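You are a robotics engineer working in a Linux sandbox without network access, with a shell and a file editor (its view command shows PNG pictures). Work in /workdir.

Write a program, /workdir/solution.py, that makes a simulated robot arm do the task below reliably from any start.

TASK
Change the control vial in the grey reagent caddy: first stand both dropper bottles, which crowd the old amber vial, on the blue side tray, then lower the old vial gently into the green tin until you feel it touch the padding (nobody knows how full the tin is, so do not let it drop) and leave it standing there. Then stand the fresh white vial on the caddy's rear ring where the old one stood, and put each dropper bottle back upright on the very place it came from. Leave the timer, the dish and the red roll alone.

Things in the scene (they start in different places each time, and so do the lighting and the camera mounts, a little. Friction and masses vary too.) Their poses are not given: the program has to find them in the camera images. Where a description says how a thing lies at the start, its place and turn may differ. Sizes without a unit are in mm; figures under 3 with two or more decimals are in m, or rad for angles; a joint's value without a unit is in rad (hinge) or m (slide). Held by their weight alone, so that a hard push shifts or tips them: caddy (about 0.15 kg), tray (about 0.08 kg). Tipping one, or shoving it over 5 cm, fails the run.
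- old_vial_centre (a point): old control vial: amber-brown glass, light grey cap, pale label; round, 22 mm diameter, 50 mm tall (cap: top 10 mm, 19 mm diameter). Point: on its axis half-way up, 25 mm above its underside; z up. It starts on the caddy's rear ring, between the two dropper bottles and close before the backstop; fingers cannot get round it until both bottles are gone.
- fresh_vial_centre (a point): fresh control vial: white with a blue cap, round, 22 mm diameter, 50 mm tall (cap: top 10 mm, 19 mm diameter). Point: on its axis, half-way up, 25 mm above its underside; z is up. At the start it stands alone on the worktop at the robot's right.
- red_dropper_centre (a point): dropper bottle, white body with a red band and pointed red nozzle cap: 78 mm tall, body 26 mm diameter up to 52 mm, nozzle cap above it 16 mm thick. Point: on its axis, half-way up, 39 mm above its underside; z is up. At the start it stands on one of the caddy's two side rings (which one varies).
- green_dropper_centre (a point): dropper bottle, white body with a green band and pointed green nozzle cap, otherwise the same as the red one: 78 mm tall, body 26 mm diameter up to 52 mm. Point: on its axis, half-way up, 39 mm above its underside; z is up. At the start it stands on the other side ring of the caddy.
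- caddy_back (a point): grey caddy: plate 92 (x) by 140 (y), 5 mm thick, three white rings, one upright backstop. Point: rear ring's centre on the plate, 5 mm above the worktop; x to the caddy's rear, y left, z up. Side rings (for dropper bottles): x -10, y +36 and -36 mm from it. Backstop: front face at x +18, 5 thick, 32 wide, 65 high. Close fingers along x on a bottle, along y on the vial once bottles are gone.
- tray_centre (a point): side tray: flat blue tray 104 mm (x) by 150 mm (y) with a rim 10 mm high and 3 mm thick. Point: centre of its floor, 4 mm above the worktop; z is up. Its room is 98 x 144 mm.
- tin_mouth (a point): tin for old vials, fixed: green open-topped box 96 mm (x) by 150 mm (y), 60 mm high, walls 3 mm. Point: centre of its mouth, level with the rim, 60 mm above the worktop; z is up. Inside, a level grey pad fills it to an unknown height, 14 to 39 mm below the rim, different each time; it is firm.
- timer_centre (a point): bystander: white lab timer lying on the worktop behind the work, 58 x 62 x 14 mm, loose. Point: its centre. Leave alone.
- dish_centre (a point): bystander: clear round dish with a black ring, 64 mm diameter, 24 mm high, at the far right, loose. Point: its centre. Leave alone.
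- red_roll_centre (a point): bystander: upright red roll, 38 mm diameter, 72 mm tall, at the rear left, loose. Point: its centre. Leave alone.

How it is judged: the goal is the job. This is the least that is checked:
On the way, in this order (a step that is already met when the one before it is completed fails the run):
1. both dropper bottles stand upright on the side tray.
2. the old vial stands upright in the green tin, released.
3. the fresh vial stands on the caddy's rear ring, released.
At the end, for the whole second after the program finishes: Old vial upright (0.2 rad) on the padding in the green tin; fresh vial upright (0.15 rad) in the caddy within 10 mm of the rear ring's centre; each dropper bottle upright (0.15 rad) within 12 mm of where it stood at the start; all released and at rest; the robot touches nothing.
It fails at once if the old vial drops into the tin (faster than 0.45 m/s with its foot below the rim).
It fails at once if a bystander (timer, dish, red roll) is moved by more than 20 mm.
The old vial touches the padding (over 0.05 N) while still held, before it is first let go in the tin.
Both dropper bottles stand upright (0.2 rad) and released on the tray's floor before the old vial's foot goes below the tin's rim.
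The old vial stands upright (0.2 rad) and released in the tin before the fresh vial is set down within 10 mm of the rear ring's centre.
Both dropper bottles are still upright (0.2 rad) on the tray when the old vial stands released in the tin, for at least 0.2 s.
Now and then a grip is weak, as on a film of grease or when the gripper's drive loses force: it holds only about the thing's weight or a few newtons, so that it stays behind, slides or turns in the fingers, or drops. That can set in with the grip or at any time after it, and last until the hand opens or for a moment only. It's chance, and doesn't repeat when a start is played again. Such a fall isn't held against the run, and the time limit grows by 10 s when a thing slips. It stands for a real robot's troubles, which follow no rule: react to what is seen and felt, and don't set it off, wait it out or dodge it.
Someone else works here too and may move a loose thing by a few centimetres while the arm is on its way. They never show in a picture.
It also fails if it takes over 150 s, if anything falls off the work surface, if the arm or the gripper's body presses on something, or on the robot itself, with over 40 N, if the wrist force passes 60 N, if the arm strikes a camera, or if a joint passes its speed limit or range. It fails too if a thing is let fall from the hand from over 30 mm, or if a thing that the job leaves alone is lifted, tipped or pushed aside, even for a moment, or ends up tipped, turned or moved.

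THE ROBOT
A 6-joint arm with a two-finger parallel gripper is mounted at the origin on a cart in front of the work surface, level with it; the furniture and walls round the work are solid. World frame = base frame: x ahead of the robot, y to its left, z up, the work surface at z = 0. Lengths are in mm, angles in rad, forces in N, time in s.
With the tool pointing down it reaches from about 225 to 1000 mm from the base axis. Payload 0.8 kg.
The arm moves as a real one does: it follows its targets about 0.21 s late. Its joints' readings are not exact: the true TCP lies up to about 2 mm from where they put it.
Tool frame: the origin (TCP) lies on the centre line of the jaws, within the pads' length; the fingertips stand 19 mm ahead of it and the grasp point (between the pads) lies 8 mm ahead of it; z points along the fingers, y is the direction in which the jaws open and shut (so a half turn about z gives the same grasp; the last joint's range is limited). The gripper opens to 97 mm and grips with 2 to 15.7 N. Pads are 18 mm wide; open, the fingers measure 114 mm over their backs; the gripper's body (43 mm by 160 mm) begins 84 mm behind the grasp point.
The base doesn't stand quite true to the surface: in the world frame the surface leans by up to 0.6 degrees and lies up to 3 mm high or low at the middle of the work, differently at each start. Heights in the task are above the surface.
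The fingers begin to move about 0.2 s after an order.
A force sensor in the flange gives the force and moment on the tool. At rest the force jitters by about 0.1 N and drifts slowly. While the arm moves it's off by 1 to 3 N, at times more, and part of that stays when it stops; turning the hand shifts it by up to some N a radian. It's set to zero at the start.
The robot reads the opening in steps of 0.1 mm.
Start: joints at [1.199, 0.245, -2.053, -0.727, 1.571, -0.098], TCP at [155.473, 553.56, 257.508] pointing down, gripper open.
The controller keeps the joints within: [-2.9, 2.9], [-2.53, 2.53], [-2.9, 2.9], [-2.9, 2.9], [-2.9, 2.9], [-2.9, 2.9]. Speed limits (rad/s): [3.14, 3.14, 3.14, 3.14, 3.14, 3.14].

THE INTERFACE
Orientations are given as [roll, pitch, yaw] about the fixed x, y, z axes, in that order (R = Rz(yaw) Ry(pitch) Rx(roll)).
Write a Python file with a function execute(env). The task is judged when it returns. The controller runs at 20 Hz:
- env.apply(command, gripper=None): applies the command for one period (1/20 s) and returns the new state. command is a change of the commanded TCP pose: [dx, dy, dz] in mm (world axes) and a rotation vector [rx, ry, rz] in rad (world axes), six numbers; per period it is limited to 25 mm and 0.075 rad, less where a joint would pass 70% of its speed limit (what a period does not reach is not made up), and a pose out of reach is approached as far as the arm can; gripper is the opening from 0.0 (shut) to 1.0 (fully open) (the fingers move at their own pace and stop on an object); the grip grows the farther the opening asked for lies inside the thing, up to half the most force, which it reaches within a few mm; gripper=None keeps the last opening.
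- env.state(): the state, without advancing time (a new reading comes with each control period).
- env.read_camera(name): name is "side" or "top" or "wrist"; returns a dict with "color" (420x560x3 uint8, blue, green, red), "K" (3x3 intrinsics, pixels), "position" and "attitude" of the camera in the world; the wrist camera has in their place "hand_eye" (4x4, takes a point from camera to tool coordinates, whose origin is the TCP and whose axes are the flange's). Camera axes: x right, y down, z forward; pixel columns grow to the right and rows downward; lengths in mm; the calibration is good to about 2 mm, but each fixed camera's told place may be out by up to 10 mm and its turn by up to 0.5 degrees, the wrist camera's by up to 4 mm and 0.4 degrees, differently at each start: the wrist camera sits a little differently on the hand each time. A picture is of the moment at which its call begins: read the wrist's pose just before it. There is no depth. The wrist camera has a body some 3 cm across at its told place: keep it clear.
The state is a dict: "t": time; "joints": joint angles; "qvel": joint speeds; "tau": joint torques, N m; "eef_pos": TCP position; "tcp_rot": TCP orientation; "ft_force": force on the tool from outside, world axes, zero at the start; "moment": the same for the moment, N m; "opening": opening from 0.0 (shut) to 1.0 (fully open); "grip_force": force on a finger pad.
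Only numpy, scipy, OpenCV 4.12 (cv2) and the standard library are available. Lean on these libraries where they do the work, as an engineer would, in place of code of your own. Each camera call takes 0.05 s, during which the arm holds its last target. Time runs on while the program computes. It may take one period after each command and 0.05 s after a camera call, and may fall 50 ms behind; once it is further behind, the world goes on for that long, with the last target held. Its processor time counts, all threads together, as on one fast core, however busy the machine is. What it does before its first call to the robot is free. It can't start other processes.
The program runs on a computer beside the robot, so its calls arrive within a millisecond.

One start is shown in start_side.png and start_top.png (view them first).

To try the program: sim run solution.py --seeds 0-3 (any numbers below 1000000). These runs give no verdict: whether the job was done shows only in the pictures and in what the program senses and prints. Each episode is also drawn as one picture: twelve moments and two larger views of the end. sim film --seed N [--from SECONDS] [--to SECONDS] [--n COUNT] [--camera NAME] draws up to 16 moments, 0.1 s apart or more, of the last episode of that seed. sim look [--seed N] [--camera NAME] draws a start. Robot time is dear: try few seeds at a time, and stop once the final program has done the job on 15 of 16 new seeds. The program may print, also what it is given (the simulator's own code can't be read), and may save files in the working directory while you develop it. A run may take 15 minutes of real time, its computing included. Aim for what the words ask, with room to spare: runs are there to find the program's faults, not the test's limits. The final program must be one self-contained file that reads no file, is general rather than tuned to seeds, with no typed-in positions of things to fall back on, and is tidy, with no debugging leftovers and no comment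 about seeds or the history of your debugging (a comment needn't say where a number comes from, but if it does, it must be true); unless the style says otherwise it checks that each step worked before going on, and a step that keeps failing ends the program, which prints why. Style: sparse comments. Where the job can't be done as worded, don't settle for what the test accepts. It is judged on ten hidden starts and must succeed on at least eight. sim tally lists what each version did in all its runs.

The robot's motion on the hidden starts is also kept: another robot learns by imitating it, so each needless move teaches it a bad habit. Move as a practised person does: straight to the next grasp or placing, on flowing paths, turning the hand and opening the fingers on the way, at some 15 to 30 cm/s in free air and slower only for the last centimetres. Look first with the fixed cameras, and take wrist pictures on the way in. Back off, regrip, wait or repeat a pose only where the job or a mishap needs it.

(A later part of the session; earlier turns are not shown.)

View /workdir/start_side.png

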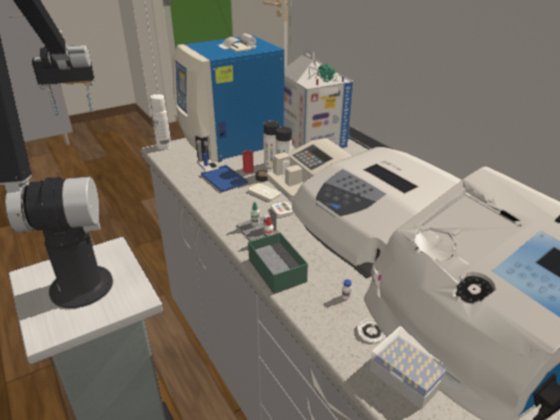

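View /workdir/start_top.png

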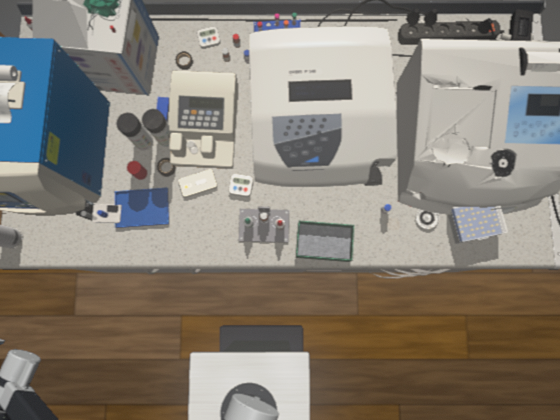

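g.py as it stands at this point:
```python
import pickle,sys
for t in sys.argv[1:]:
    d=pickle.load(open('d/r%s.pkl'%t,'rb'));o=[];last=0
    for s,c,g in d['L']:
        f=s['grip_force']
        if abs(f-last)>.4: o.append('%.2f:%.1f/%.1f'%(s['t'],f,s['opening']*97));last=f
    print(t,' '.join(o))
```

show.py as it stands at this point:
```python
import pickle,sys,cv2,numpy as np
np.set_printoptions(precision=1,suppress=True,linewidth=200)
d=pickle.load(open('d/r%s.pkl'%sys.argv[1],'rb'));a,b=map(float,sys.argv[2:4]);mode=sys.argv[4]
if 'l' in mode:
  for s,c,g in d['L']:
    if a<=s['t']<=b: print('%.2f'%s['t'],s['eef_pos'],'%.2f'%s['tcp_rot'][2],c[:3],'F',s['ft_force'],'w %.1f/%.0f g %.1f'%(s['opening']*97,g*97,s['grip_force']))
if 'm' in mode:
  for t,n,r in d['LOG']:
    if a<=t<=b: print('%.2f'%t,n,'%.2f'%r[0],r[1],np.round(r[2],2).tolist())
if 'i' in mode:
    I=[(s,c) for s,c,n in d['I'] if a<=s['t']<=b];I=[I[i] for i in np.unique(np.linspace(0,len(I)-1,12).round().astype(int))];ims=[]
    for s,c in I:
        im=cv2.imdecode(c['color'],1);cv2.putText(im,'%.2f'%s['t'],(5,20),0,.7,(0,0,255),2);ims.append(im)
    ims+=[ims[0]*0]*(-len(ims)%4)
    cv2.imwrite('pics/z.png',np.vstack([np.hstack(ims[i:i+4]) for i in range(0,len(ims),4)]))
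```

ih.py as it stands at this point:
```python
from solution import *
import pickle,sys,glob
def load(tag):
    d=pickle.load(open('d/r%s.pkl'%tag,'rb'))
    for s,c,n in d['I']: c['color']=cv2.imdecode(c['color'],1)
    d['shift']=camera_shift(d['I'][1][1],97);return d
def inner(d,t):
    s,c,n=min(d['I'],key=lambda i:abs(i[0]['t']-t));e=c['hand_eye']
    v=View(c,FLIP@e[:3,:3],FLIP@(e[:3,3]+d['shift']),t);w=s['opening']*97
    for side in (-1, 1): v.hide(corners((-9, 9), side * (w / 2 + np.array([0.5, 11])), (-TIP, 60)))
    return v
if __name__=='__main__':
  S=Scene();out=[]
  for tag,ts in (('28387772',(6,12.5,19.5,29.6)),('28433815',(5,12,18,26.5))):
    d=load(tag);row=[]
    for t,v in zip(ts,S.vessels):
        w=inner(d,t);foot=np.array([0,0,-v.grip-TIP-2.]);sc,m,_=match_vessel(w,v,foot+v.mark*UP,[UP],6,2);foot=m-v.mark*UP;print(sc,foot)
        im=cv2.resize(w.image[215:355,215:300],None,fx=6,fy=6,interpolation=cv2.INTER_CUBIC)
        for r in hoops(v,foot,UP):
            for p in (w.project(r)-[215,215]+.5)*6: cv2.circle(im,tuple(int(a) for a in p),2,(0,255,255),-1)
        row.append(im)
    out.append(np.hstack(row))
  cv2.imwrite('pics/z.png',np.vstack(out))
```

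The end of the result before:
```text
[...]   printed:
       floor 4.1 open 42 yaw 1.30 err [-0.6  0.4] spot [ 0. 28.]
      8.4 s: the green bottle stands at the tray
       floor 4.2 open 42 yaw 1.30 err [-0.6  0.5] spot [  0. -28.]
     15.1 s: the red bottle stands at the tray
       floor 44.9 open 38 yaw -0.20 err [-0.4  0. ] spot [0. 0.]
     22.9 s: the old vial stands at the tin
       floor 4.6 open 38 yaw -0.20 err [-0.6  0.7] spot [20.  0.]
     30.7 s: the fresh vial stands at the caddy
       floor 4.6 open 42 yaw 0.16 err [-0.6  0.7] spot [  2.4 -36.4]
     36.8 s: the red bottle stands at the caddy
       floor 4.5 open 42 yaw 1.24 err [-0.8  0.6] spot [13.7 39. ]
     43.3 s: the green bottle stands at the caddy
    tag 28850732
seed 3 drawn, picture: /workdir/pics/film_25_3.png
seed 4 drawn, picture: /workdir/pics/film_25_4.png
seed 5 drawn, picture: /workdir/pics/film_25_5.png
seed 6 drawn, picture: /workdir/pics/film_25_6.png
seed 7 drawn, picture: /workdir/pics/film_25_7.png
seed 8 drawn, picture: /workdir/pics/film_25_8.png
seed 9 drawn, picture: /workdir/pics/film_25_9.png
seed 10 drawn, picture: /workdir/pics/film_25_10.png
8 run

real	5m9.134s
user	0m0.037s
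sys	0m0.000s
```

```bash
cd /workdir; python3 g.py 28736545 28757623 28757709 28759439 28858721 28921860 28941867 28850732; python3 show.py 28941867 0 11.5 m | grep green; python3 show.py 28941867 8 11.5 i; python3 show.py 28736545 15.8 17.8 l; python3 show.py 28757623 28.4 29.8 lm; sim tally
```

View /workdir/pics/z.png

```text
28736545 3.16:3.5/25.9 3.21:7.8/25.9 7.06:0.0/29.1 9.56:3.5/25.9 9.61:7.8/25.9 12.76:0.0/29.1 15.91:2.0/21.9 15.96:7.9/21.9 16.16:1.6/22.0 16.21:1.2/22.0 16.61:0.0/25.3 17.01:1.8/21.9 17.06:7.8/21.9 21.21:0.0/25.1 24.21:1.7/21.9 24.26:7.9/21.9 29.51:0.0/25.1 32.01:2.6/25.9 32.06:7.8/25.8 35.06:0.0/29.1 37.61:2.6/25.9 37.66:7.9/25.8 41.16:0.0/29.1
28757623 3.86:2.5/25.9 3.91:7.9/25.8 7.56:0.0/29.1 10.11:2.7/25.9 10.16:7.9/25.8 13.26:0.0/29.1 16.76:2.0/21.9 16.81:7.8/21.9 21.31:0.0/25.1 25.21:1.9/21.9 25.26:7.8/21.9 29.71:0.0/25.1 32.21:2.7/25.9 32.26:7.8/25.8 35.31:0.0/29.1 37.86:2.7/25.9 37.91:7.8/25.8 41.41:0.0/29.1
28757709 4.02:2.4/25.9 4.07:7.9/25.8 7.67:0.0/29.1 11.07:2.4/25.9 11.12:7.9/25.8 14.92:0.0/29.1 18.27:2.2/21.9 18.32:7.8/21.9 21.52:0.0/25.1 24.67:2.1/21.9 24.72:7.8/21.9 28.02:0.0/25.1 31.12:3.3/25.9 31.17:7.8/25.8 35.17:0.0/29.1 38.57:3.0/25.9 38.62:7.8/25.8 42.62:0.0/29.1
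28759439 4.25:2.8/25.9 4.30:7.9/25.8 8.20:0.0/29.1 11.85:2.8/25.9 11.90:7.9/25.8 16.05:0.0/29.1 19.35:1.7/21.9 19.40:7.9/21.9 24.45:0.0/25.1 27.95:1.8/21.9 28.00:7.9/21.9 31.50:0.0/25.1 34.75:2.6/25.9 34.80:7.8/25.8 38.80:0.0/29.1 42.30:2.7/25.9 42.35:7.8/25.8 46.25:0.0/29.1
28858721 5.25:2.7/25.9 5.30:7.8/25.8 8.65:0.0/29.1 11.80:2.6/25.9 11.85:7.8/25.8 15.35:0.0/29.1 18.30:1.9/21.9 18.35:7.8/21.9 23.65:0.0/25.1 27.90:2.0/21.9 27.95:7.8/21.9 31.95:0.0/25.1 34.70:2.9/25.9 34.75:7.8/25.9 38.35:0.0/29.1 41.35:3.1/25.9 41.40:7.8/25.8 44.85:0.0/29.1
28921860 3.42:2.8/25.9 3.47:7.9/25.8 6.67:0.0/29.1 9.67:2.9/25.9 9.72:7.9/25.8 13.12:0.0/29.1 15.77:1.8/21.9 15.82:7.9/21.9 20.02:0.0/25.1 22.97:2.0/21.9 23.02:7.8/21.9 24.17:5.9/21.9 24.22:2.3/22.0 24.37:7.8/21.8 27.72:0.0/25.1 30.12:2.7/25.9 30.17:7.8/25.8 33.42:0.0/29.1 36.17:2.4/25.9 36.22:7.9/25.8 39.52:0.0/29.1
28941867 5.16:3.0/25.9 5.21:7.9/25.8 8.61:0.0/29.1 13.71:2.8/25.9 13.76:7.9/25.8 17.31:0.0/29.1 20.66:2.0/21.9 20.71:7.8/21.9 26.26:0.0/25.1 30.46:2.0/21.9 30.51:7.8/21.9 33.81:0.0/25.1 36.86:2.6/25.9 36.91:7.8/25.8 40.46:0.0/29.1 43.46:2.7/25.9 43.51:7.8/25.8 46.81:0.0/29.1
28850732 4.78:2.7/25.9 4.83:7.9/25.8 8.07:0.0/29.1 11.22:2.9/25.9 11.28:7.8/25.8 14.72:0.0/29.1 18.12:1.9/21.9 18.18:7.9/21.9 22.52:0.0/25.1 26.98:1.8/21.9 27.02:7.9/21.9 30.32:0.0/25.1 32.92:2.4/25.9 32.98:7.9/25.8 36.48:0.0/29.1 39.38:2.7/25.9 39.42:7.9/25.8 42.92:0.0/29.1
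0.00 green bottle 0.50 [ 500.6 -143.1   69. ] [0.0, 0.0, 1.0]
3.46 green bottle 0.50 [ 491.5 -149.3   71.6] [0.0, 0.0, 1.0]
3.71 green bottle 0.52 [ 491.6 -149.4   71.6] [0.0, 0.0, 1.0]
3.96 green bottle 0.52 [ 491.6 -149.4   71.6] [0.0, 0.0, 1.0]
4.21 green bottle 0.49 [ 491.5 -149.2   71.6] [0.0, 0.0, 1.0]
5.21 green bottle 0.76 [-0.1 -0.3 25.2] [0.0, 0.0, 1.0]
5.46 green bottle 0.76 [-0.1 -0.3 25.2] [0.0, 0.0, 1.0]
5.71 green bottle 0.75 [-0.1 -0.3 25.2] [0.0, 0.0, 1.0]
5.96 green bottle 0.61 [-0.1 -0.2 25.2] [0.0, 0.0, 1.0]
6.21 green bottle 0.55 [-0.  -0.2 25.2] [0.0, 0.0, 1.0]
6.21 green bottle 0.55 [-0.1 -0.3 25.2] [0.0, 0.0, 1.0]
6.21 green bottle 0.52 [-0.1 -0.3 25.2] [0.0, 0.0, 1.0]
6.21 green bottle 0.55 [-0.1 -0.2 25.2] [0.0, 0.0, 1.0]
6.21 green bottle 0.45 [-2.  -0.2 24.2] [-0.25, 0.0, 0.97]
6.21 green bottle 0.50 [-5.3  0.5 18.1] [-0.25, 0.0, 0.97]
6.21 green bottle 0.54 [ 0.6  0.  24.2] [0.25, 0.0, 0.97]
6.21 green bottle 0.50 [10.1 -1.4 39.6] [0.25, 0.0, 0.97]
6.21 green bottle 0.43 [-4.3 -0.1 21.3] [-0.48, 0.0, 0.88]
6.21 green bottle 0.48 [-9.3  1.1 12.6] [-0.48, 0.0, 0.88]
6.21 green bottle 0.54 [-1.   0.3 21.3] [0.48, 0.0, 0.88]
6.21 green bottle 0.20 [28.6 -2.3 49.3] [0.48, 0.0, 0.88]
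6.21 green bottle 0.41 [-6.9  0.6 15.5] [-0.72, 0.0, 0.7]
6.21 green bottle 0.46 [-14.    1.7   6.2] [-0.72, 0.0, 0.7]
6.21 green bottle 0.49 [-1.2  0.6 15.5] [0.72, 0.0, 0.7]
6.21 green bottle 0.30 [-15.8   1.7 -20. ] [0.72, 0.0, 0.7]
6.46 green bottle 0.60 [-0.2 -0.3 25.2] [0.0, 0.0, 1.0]
6.46 green bottle 0.60 [-0.1 -0.3 25.2] [0.0, 0.0, 1.0]
6.46 green bottle 0.58 [-0.2 -0.3 25.2] [0.0, 0.0, 1.0]
6.46 green bottle 0.60 [-0.1 -0.3 25.3] [0.0, 0.0, 1.0]
6.46 green bottle 0.50 [-1.6 -0.1 24.2] [-0.25, 0.0, 0.97]
6.46 green bottle 0.55 [-5.7  0.5 17.7] [-0.25, 0.0, 0.97]
6.46 green bottle 0.58 [-1.3  0.2 24.2] [0.25, 0.0, 0.97]
6.46 green bottle 0.54 [12.2 -2.3 42.9] [0.25, 0.0, 0.97]
6.46 green bottle 0.48 [-4.1  0.1 21.3] [-0.48, 0.0, 0.88]
6.46 green bottle 0.53 [-9.5  1.  12.4] [-0.48, 0.0, 0.88]
6.46 green bottle 0.58 [-1.7  0.4 21.3] [0.48, 0.0, 0.88]
6.46 green bottle 0.20 [28.6 -2.3 49.3] [0.48, 0.0, 0.88]
6.46 green bottle 0.47 [-6.4  0.8 15.5] [-0.72, 0.0, 0.7]
6.46 green bottle 0.51 [-13.3   1.7   6. ] [-0.72, 0.0, 0.7]
6.46 green bottle 0.51 [-1.2  0.7 15.5] [0.72, 0.0, 0.7]
6.46 green bottle 0.30 [-15.8   1.7 -20. ] [0.72, 0.0, 0.7]
6.71 green bottle 0.60 [-0.1 -0.2 25.2] [0.0, 0.0, 1.0]
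6.96 green bottle 0.63 [-0.1 -0.2 25.2] [0.0, 0.0, 1.0]
7.21 green bottle 0.61 [-0.  -0.2 25.2] [0.0, 0.0, 1.0]
8.41 green bottle 0.64 [-0.1 -0.2 25.2] [0.0, 0.0, 1.0]
8.96 green bottle 0.35 [466.3  82.1  69.8] [0.0, 0.0, 1.0]
9.21 green bottle 0.21 [466.4  82.2  69.8] [0.0, 0.0, 1.0]
9.46 green bottle 0.15 [466.4  82.1  69.8] [0.0, 0.0, 1.0]
9.71 green bottle 0.16 [466.5  82.2  69.8] [0.0, 0.0, 1.0]
11.26 green bottle 0.45 [466.8  80.7  65.8] [0.0, 0.0, 1.0]
11.26 green bottle 0.50 [466.7  81.9  69.8] [0.0, 0.0, 1.0]
11.26 green bottle 0.21 [498.6 195.4  14.8] [-1.0, 0.0, 0.0]
11.26 green bottle 0.22 [494.2 191.5  35.3] [-1.0, -0.06, 0.0]
11.26 green bottle 0.22 [493.6 190.6  39.3] [-1.0, 0.0, 0.0]
11.26 green bottle 0.21 [492.9 189.8  43.3] [-1.0, 0.0, 0.0]
11.26 green bottle 0.21 [492.3 189.   47.3] [-1.0, -0.06, 0.0]
11.26 green bottle 0.20 [491.5 188.2  51.3] [-1.0, -0.06, 0.0]
11.26 green bottle 0.20 [490.6 187.4  55.3] [-1.0, -0.06, 0.0]
11.26 green bottle 0.20 [489.8 186.7  59.3] [-1.0, -0.06, 0.0]
11.26 green bottle 0.51 [466.7  81.8  69.8] [0.0, 0.0, 1.0]
15.81 [502.5 243.1  40.5] 0.10 [0. 0. 0.] F [ 1.  -2.2 -0.2] w 34.8/0 g 0.0
15.86 [502.3 243.2  40. ] 0.10 [0. 0. 0.] F [ 0.5 -2.2 -0.6] w 28.9/0 g 0.0
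15.91 [502.1 243.4  39.7] 0.10 [0. 0. 0.] F [ 0.5 -1.9  0. ] w 21.9/0 g 2.0
15.96 [502.2 243.5  39.7] 0.10 [0. 0. 0.] F [ 0.2 -2.8  2.2] w 21.9/0 g 7.9
16.06 [502.3 243.5  39.7] 0.10 [0.6 0.3 0.8] F [-0.2 -3.1  3.9] w 21.9/0 g 7.8
16.11 [502.2 243.5  39.6] 0.10 [0.9 0.4 1.8] F [ 0.4 -2.2 -0.3] w 21.9/0 g 7.8
16.16 [502.2 243.6  39.6] 0.10 [0.9 0.4 3.2] F [ 0.6 -2.1 -0.3] w 22.0/0 g 1.6
16.21 [501.9 243.5  39.4] 0.10 [-0.1 -0.  -0.2] F [ 0.8 -2.4  0.4] w 22.0/0 g 1.2
16.26 [501.  243.3  38.7] 0.10 [-0.4 -0.2 -1. ] F [ 0.3 -1.7  0.6] w 22.0/0 g 1.1
16.31 [500.4 243.1  38.2] 0.10 [-0.7 -0.4 -1.8] F [ 0.7 -2.  -0. ] w 22.0/0 g 1.1
16.36 [500.1 243.   38. ] 0.10 [-0.7 -0.4 -1.8] F [ 0.4 -2.3 -0.4] w 22.0/0 g 1.1
16.41 [500.1 243.   37.9] 0.10 [-0.4 -0.2 -1. ] F [ 0.4 -2.2 -0.3] w 22.0/38 g 1.1
16.46 [500.1 243.   37.9] 0.10 [-0.1 -0.  -0.2] F [ 0.5 -2.  -0.4] w 22.0/38 g 1.1
16.51 [500.2 243.   38. ] 0.10 [0. 0. 0.] F [-0.  -2.4 -0.7] w 22.0/38 g 1.1
16.56 [500.7 243.2  38.5] 0.10 [0. 0. 0.] F [ 0.1 -2.1 -1. ] w 22.0/38 g 1.1
16.61 [501.1 243.4  38.8] 0.10 [0. 0. 0.] F [ 0.2 -1.6 -0.8] w 25.3/38 g 0.0
16.66 [501.4 243.5  39. ] 0.10 [0. 0. 0.] F [-0.2 -2.  -0.7] w 31.3/38 g 0.0
16.71 [501.6 243.6  39.2] 0.10 [0. 0. 0.] F [-0.  -2.3 -0.7] w 35.7/0 g 0.0
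16.76 [501.7 243.6  39.3] 0.10 [0. 0. 0.] F [-0.1 -2.1 -0.8] w 37.2/0 g 0.0
16.81 [501.8 243.6  39.3] 0.10 [0. 0. 0.] F [-0.4 -2.2 -1.1] w 37.7/0 g 0.0
16.86 [501.8 243.7  39.4] 0.10 [0. 0. 0.] F [-0.4 -2.  -1.1] w 37.8/0 g 0.0
16.91 [501.9 243.7  39.4] 0.10 [0. 0. 0.] F [-0.1 -1.8 -0.9] w 34.7/0 g 0.0
16.96 [501.9 243.7  39.5] 0.10 [0. 0. 0.] F [-0.3 -1.9 -0.7] w 28.9/0 g 0.0
17.01 [502.  243.7  39.5] 0.10 [0. 0. 0.] F [ 0.2 -3.3 -0.5] w 21.9/0 g 1.8
17.06 [501.9 243.7  39.5] 0.10 [0. 0. 0.] F [-0.1 -2.  -1. ] w 21.9/0 g 7.8
17.16 [501.9 243.7  39.5] 0.10 [0.6 0.3 0.8] F [-0.1 -1.9 -0.8] w 21.9/0 g 7.8
17.21 [501.9 243.7  39.5] 0.10 [0.9 0.4 1.8] F [ 0.  -2.  -0.9] w 21.9/0 g 7.8
17.26 [501.9 243.7  39.5] 0.10 [0.9 0.4 3.2] F [-0.2 -1.9 -0.8] w 21.9/0 g 7.8
17.31 [501.9 243.7  39.5] 0.10 [0.6 0.3 7.7] F [ 0.3 -1.5  0.2] w 21.9/0 g 7.8
17.41 [500.3 243.1  40.1] 0.10 [ 0.  0. 11.] F [-0.3 -2.  -1.8] w 21.9/0 g 7.8
17.46 [500.1 243.   42.7] 0.10 [0.  0.  8.8] F [ 0.3 -2.4 -2.4] w 21.9/0 g 7.8
17.51 [500.6 243.2  47.4] 0.10 [0.  0.  9.4] F [ 0.5 -2.4 -3. ] w 21.9/0 g 7.8
17.56 [501.6 243.6  54.1] 0.10 [ 0.   0.  14.2] F [-0.3 -1.9 -1.1] w 21.9/0 g 7.8
17.66 [502.9 244.   71. ] 0.10 [ 0.   0.  14.2] F [ 0.9 -3.1 -1.2] w 21.9/0 g 7.8
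17.71 [503.3 244.2  79.6] 0.10 [ 0.  -0.2  9.1] F [ 1.8 -1.2 -0.2] w 21.9/0 g 7.8
17.76 [503.3 244.2  88.1] 0.10 [ 0.  -1.   8.2] F [ 1.6 -2.1 -1.2] w 21.9/0 g 7.8
28.41 [481.5  -1.4  56.5] -0.26 [ 0.   0.  -0.6] F [1.6 5.6 1. ] w 21.9/0 g 7.8
28.46 [481.4  -1.4  53.9] -0.26 [ 0.   0.  -0.6] F [ 1.7  5.6 -0.5] w 21.9/0 g 7.8
28.51 [481.4  -1.4  52. ] -0.26 [ 0.   0.  -0.6] F [ 1.1  5.2 -0.6] w 21.9/0 g 7.8
28.56 [481.4  -1.3  50.5] -0.26 [ 0.   0.  -0.5] F [1.2 5.4 0.4] w 21.9/0 g 7.8
28.61 [481.4  -1.3  49.4] -0.26 [ 0.   0.  -0.6] F [0.8 5.5 0.2] w 21.9/0 g 7.8
28.66 [481.4  -1.3  48.5] -0.26 [ 0.   0.  -0.6] F [1.1 5.6 0.5] w 21.9/0 g 7.8
28.71 [481.3  -1.2  47.6] -0.26 [ 0.   0.  -0.6] F [1.3 5.3 0.2] w 21.9/0 g 7.8
28.76 [481.3  -1.2  46.8] -0.26 [ 0.   0.  -0.6] F [ 1.7  5.9 -0.3] w 21.9/0 g 7.8
28.81 [481.2  -1.2  46.1] -0.26 [ 0.   0.  -0.5] F [ 1.4  5.8 -0.1] w 21.9/0 g 7.8
28.86 [481.2  -1.2  45.4] -0.26 [ 0.   0.  -0.6] F [ 1.3  5.6 -0.2] w 21.9/0 g 7.8
28.91 [481.1  -1.2  44.7] -0.26 [ 0.   0.  -0.6] F [ 1.3  5.5 -0.2] w 21.9/0 g 7.8
28.96 [481.1  -1.2  44. ] -0.26 [ 0.   0.  -0.6] F [0.6 5.9 0.2] w 21.9/0 g 7.8
29.01 [481.   -1.2  43.4] -0.26 [ 0.   0.  -0.6] F [ 1.3  6.3 -0.1] w 21.9/0 g 7.8
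29.06 [481.   -1.2  42.8] -0.26 [ 0.   0.  -0.5] F [ 1.7  5.8 -0.1] w 21.9/0 g 7.8
29.11 [481.1  -1.2  42.3] -0.26 [ 0.   0.  -0.6] F [1.9 6.5 1.6] w 21.9/0 g 7.8
29.16 [481.1  -1.2  41.8] -0.26 [ 0.   0.  -0.7] F [1.6 6.4 1.5] w 21.9/0 g 7.8
29.26 [481.   -1.2  40.6] -0.26 [ 0.   0.  -0.2] F [1.1 5.6 0.6] w 21.9/0 g 7.8
29.31 [480.9  -1.2  40.1] -0.26 [ 0.  0. -0.] F [1.6 5.3 1.2] w 21.9/0 g 7.8
29.36 [480.8  -1.2  39.6] -0.26 [0. 0. 0.] F [1.4 6.  1.1] w 21.9/0 g 7.9
29.41 [480.8  -1.2  39.3] -0.26 [0. 0. 0.] F [1.5 5.7 1.2] w 21.9/0 g 7.8
29.51 [480.7  -1.2  39. ] -0.26 [0.  0.  2.7] F [1.1 5.7 1. ] w 21.9/38 g 7.8
29.61 [480.7  -1.2  39. ] -0.26 [0. 0. 0.] F [1.1 5.7 1.1] w 21.9/38 g 7.9
29.66 [480.7  -1.2  39. ] -0.26 [0. 0. 0.] F [1.2 5.7 0.9] w 21.9/38 g 7.8
29.71 [480.2  -1.1  38.6] -0.26 [ 0.1 -0.   0.1] F [ 1.6  5.5 -0.1] w 25.1/38 g 0.0
29.76 [480.   -1.1  38.4] -0.26 [ 0.6 -0.   0.7] F [ 1.   5.  -0.1] w 31.0/38 g 0.0
29.16 fresh vial 0.88 [ 0.3 -0.  10. ] [0.0, 0.0, 1.0]
29.41 fresh vial 0.88 [-1.   0.1 10. ] [0.0, 0.0, 1.0]
29.41 fresh vial 0.78 [ 1.  -0.1 10. ] [0.0, 0.0, 1.0]
29.41 fresh vial 0.87 [-1.   0.2 10. ] [0.0, 0.0, 1.0]
29.41 fresh vial 0.88 [ 1.  -0.1 13.3] [0.0, 0.0, 1.0]
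29.51 fresh vial 0.88 [ 0.9 -0.1 13.3] [0.0, 0.0, 1.0]
version 1, cap.py: 8 runs, on seeds 0-7; peak wrist force 0 N, highest fall 0 mm, largest shift of a thing to be left alone 0 mm
version 2, survey.py: 3 runs, on seeds 8-10; peak wrist force 0 N, highest fall 0 mm, largest shift of a thing to be left alone 0 mm
version 3, dev.py: 2 runs, on seeds 0-1; peak wrist force 15 N, highest fall 0 mm, largest shift of a thing to be left alone 346 mm
version 4, dev.py: 4 runs, on seeds 0-3; peak wrist force 14 N, highest fall 0 mm, largest shift of a thing to be left alone 250 mm
version 5, dev.py: 8 runs, on seeds 3-10; peak wrist force 14 N, highest fall 0 mm, largest shift of a thing to be left alone 2 mm
The program as it stands hasn't run.
```

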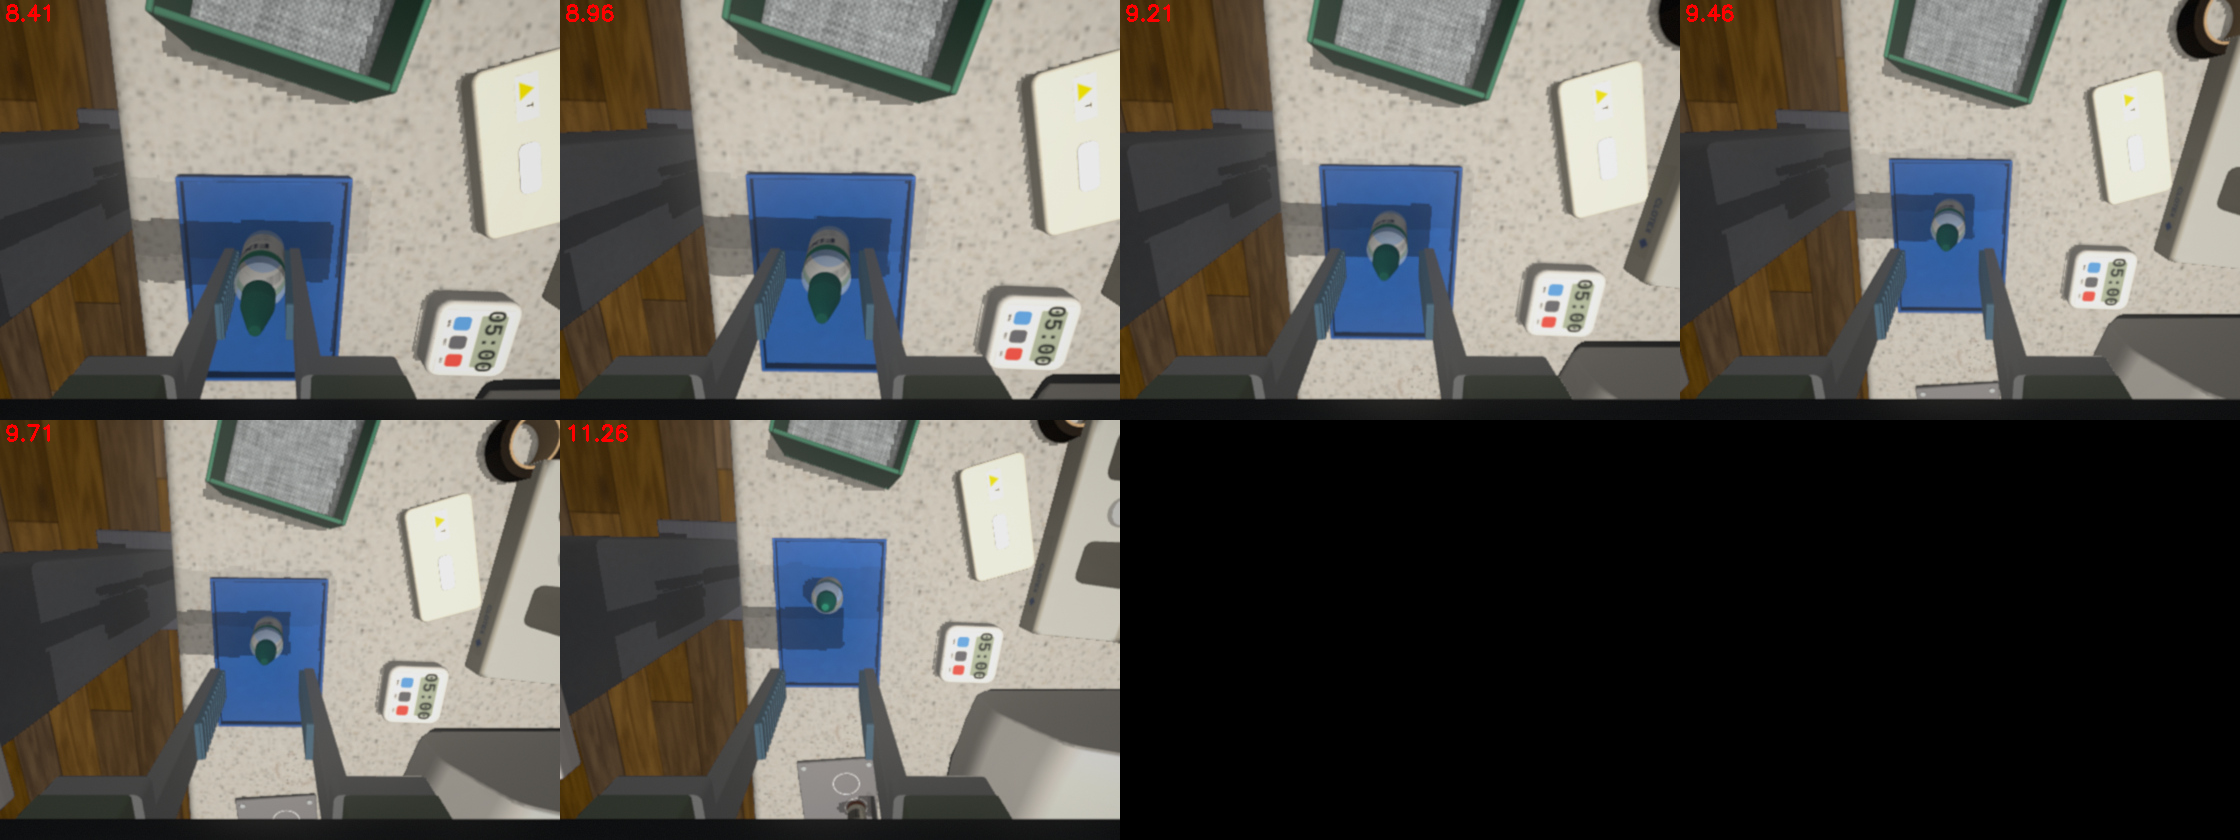

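```bash
cd /workdir; cat > col.py <<'E'
from ih import *
np.set_printoptions(precision=2,suppress=True,linewidth=200)
S=Scene()
for tag in sys.argv[1:]:
    d=load(tag);o=tag
    for v in S.vessels:
        H=[]
        for t,n,r in d['LOG']:
            if n==v.name and r[1][0]<100 and r[2][2]==1 and r[0]>.5:
                w=inner(d,t);p=r[1]+([9.5,0,-12] if v is S.old else 0);u=w.project(p).round().astype(int)
                H.append(cv2.cvtColor(w.image[u[1]-1:u[1]+2,u[0]-3:u[0]+4].astype('f4').mean((0,1))[None,None],cv2.COLOR_BGR2HSV)[0,0])
        H=np.array(H);h=(H[:,0]+20)%360-20;sc=[r[0] for t,n,r in d['LOG'] if n==v.name and r[1][0]>100 and t>0]
        o+=' | %s h %.0f-%.0f s %.2f v %.0f sc %.2f/%.2f'%(v.name[:5],h.min(),h.max(),H[:,1].min(),H[:,2].min(),np.percentile(sc,10),np.median(sc))
    print(o,[(n[:4],round(r[0],2)) for t,n,r in d['LOG'] if t==0][1:])
E
python3 col.py 28736545 28757623 28757709 28759439 28858721 28921860 28941867 28850732 28387772 28381485 28433815
cat > pl.py <<'E'
import pickle,sys,numpy as np,cv2
im=np.full((330*len(sys.argv[1:]),2000,3),255,'u1')
for k,tag in enumerate(sys.argv[1:]):
    L=pickle.load(open('d/r%s.pkl'%tag,'rb'))['L'];t=np.array([s['t'] for s,c,g in L]);p=np.array([s['eef_pos'] for s,c,g in L])
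    v=np.linalg.norm(np.gradient(p,t,axis=0),axis=1);F=np.array([s['ft_force'][2] for s,c,g in L]);yaw=np.unwrap([s['tcp_rot'][2] for s,c,g in L])
    sx=2000/max(t[-1],46)
    for y in (0,100,200,300): cv2.line(im,(0,330*k+310-y),(2000,330*k+310-y),(220,220,220))
    for y,c in ((v,(255,0,0)),(p[:,2],(0,150,0)),(F*10,(0,0,255)),(yaw*50+200,(0,150,255))):
        cv2.polylines(im,[np.c_[t*sx,330*k+310-y].astype('i4')],False,c,1,cv2.LINE_AA)
cv2.imwrite('pics/z.png',im)
E
python3 pl.py 28757623 28858721 28921860 28850732; python3 show.py 28858721 22.9 23.8 l
```

View /workdir/pics/z.png

```text
22.90 [474.1 278.6  81. ] 1.30 [ 0.   0.  -0.6] F [0.  0.2 0.3] w 21.9/0 g 7.8
22.95 [474.1 278.6  80.4] 1.30 [ 0.   0.  -0.5] F [-0.4 -0.2  0.1] w 21.9/0 g 7.8
23.00 [474.1 278.6  79.9] 1.30 [ 0.   0.  -0.5] F [-0.5 -0.4  0.1] w 21.9/0 g 7.8
23.05 [474.1 278.6  79.3] 1.30 [ 0.   0.  -0.6] F [-0.5 -0.2 -0.1] w 21.9/0 g 7.8
23.10 [474.1 278.6  78.8] 1.30 [ 0.   0.  -0.6] F [-0.2 -0.1 -0. ] w 21.9/0 g 7.8
23.15 [474.1 278.6  78.2] 1.30 [ 0.   0.  -0.6] F [-0.1  0.3 -0.1] w 21.9/0 g 7.8
23.20 [474.1 278.6  77.7] 1.30 [ 0.   0.  -0.5] F [ 0.2  0.4 -0.1] w 21.9/0 g 7.8
23.25 [474.1 278.6  77.1] 1.30 [ 0.   0.  -0.5] F [ 0.1 -0.  -0.2] w 21.9/0 g 7.8
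23.30 [474.1 278.6  76.6] 1.30 [ 0.   0.  -0.6] F [-0.1 -0.3 -0.7] w 21.9/0 g 7.8
23.35 [474.1 278.6  76. ] 1.30 [ 0.   0.  -0.6] F [ 0.  -0.5 -0.6] w 21.9/0 g 7.8
23.40 [474.2 278.7  75.6] 1.30 [ 0.   0.  -0.5] F [-1.5 -0.4  2.8] w 21.9/0 g 7.8
23.45 [474.6 278.9  75.6] 1.30 [0.  0.  4.7] F [-1.8 -0.4  5.8] w 21.9/38 g 7.8
23.55 [474.7 278.9  75.6] 1.30 [0. 0. 0.] F [-2.4 -0.6  6.8] w 21.9/38 g 7.8
23.60 [474.7 278.9  75.6] 1.30 [0. 0. 0.] F [-2.2 -0.7  6.7] w 21.9/38 g 7.8
23.65 [474.  278.6  75. ] 1.30 [0.1 0.1 0.1] F [-0.4 -0.5  0.3] w 25.1/38 g 0.0
23.70 [473.7 278.5  74.7] 1.30 [0.5 0.3 0.8] F [ 0.1 -0.1  0. ] w 31.0/38 g 0.0
23.75 [473.4 278.3  74.5] 1.30 [0.9 0.5 2. ] F [0.6 0.  0.3] w 35.6/38 g 0.0
23.80 [473.  278.1  74.2] 1.30 [0.9 0.5 3.5] F [ 0.3 -0.  -0.5] w 37.2/38 g 0.0
Traceback (most recent call last):
  File "/workdir/col.py", line 12, in <module>
    H=np.array(H);h=(H[:,0]+20)%360-20;sc=[r[0] for t,n,r in d['LOG'] if n==v.name and r[1][0]>100 and t>0]
                     ~^^^^^
IndexError: too many indices for array: array is 1-dimensional, but 2 were indexed
```

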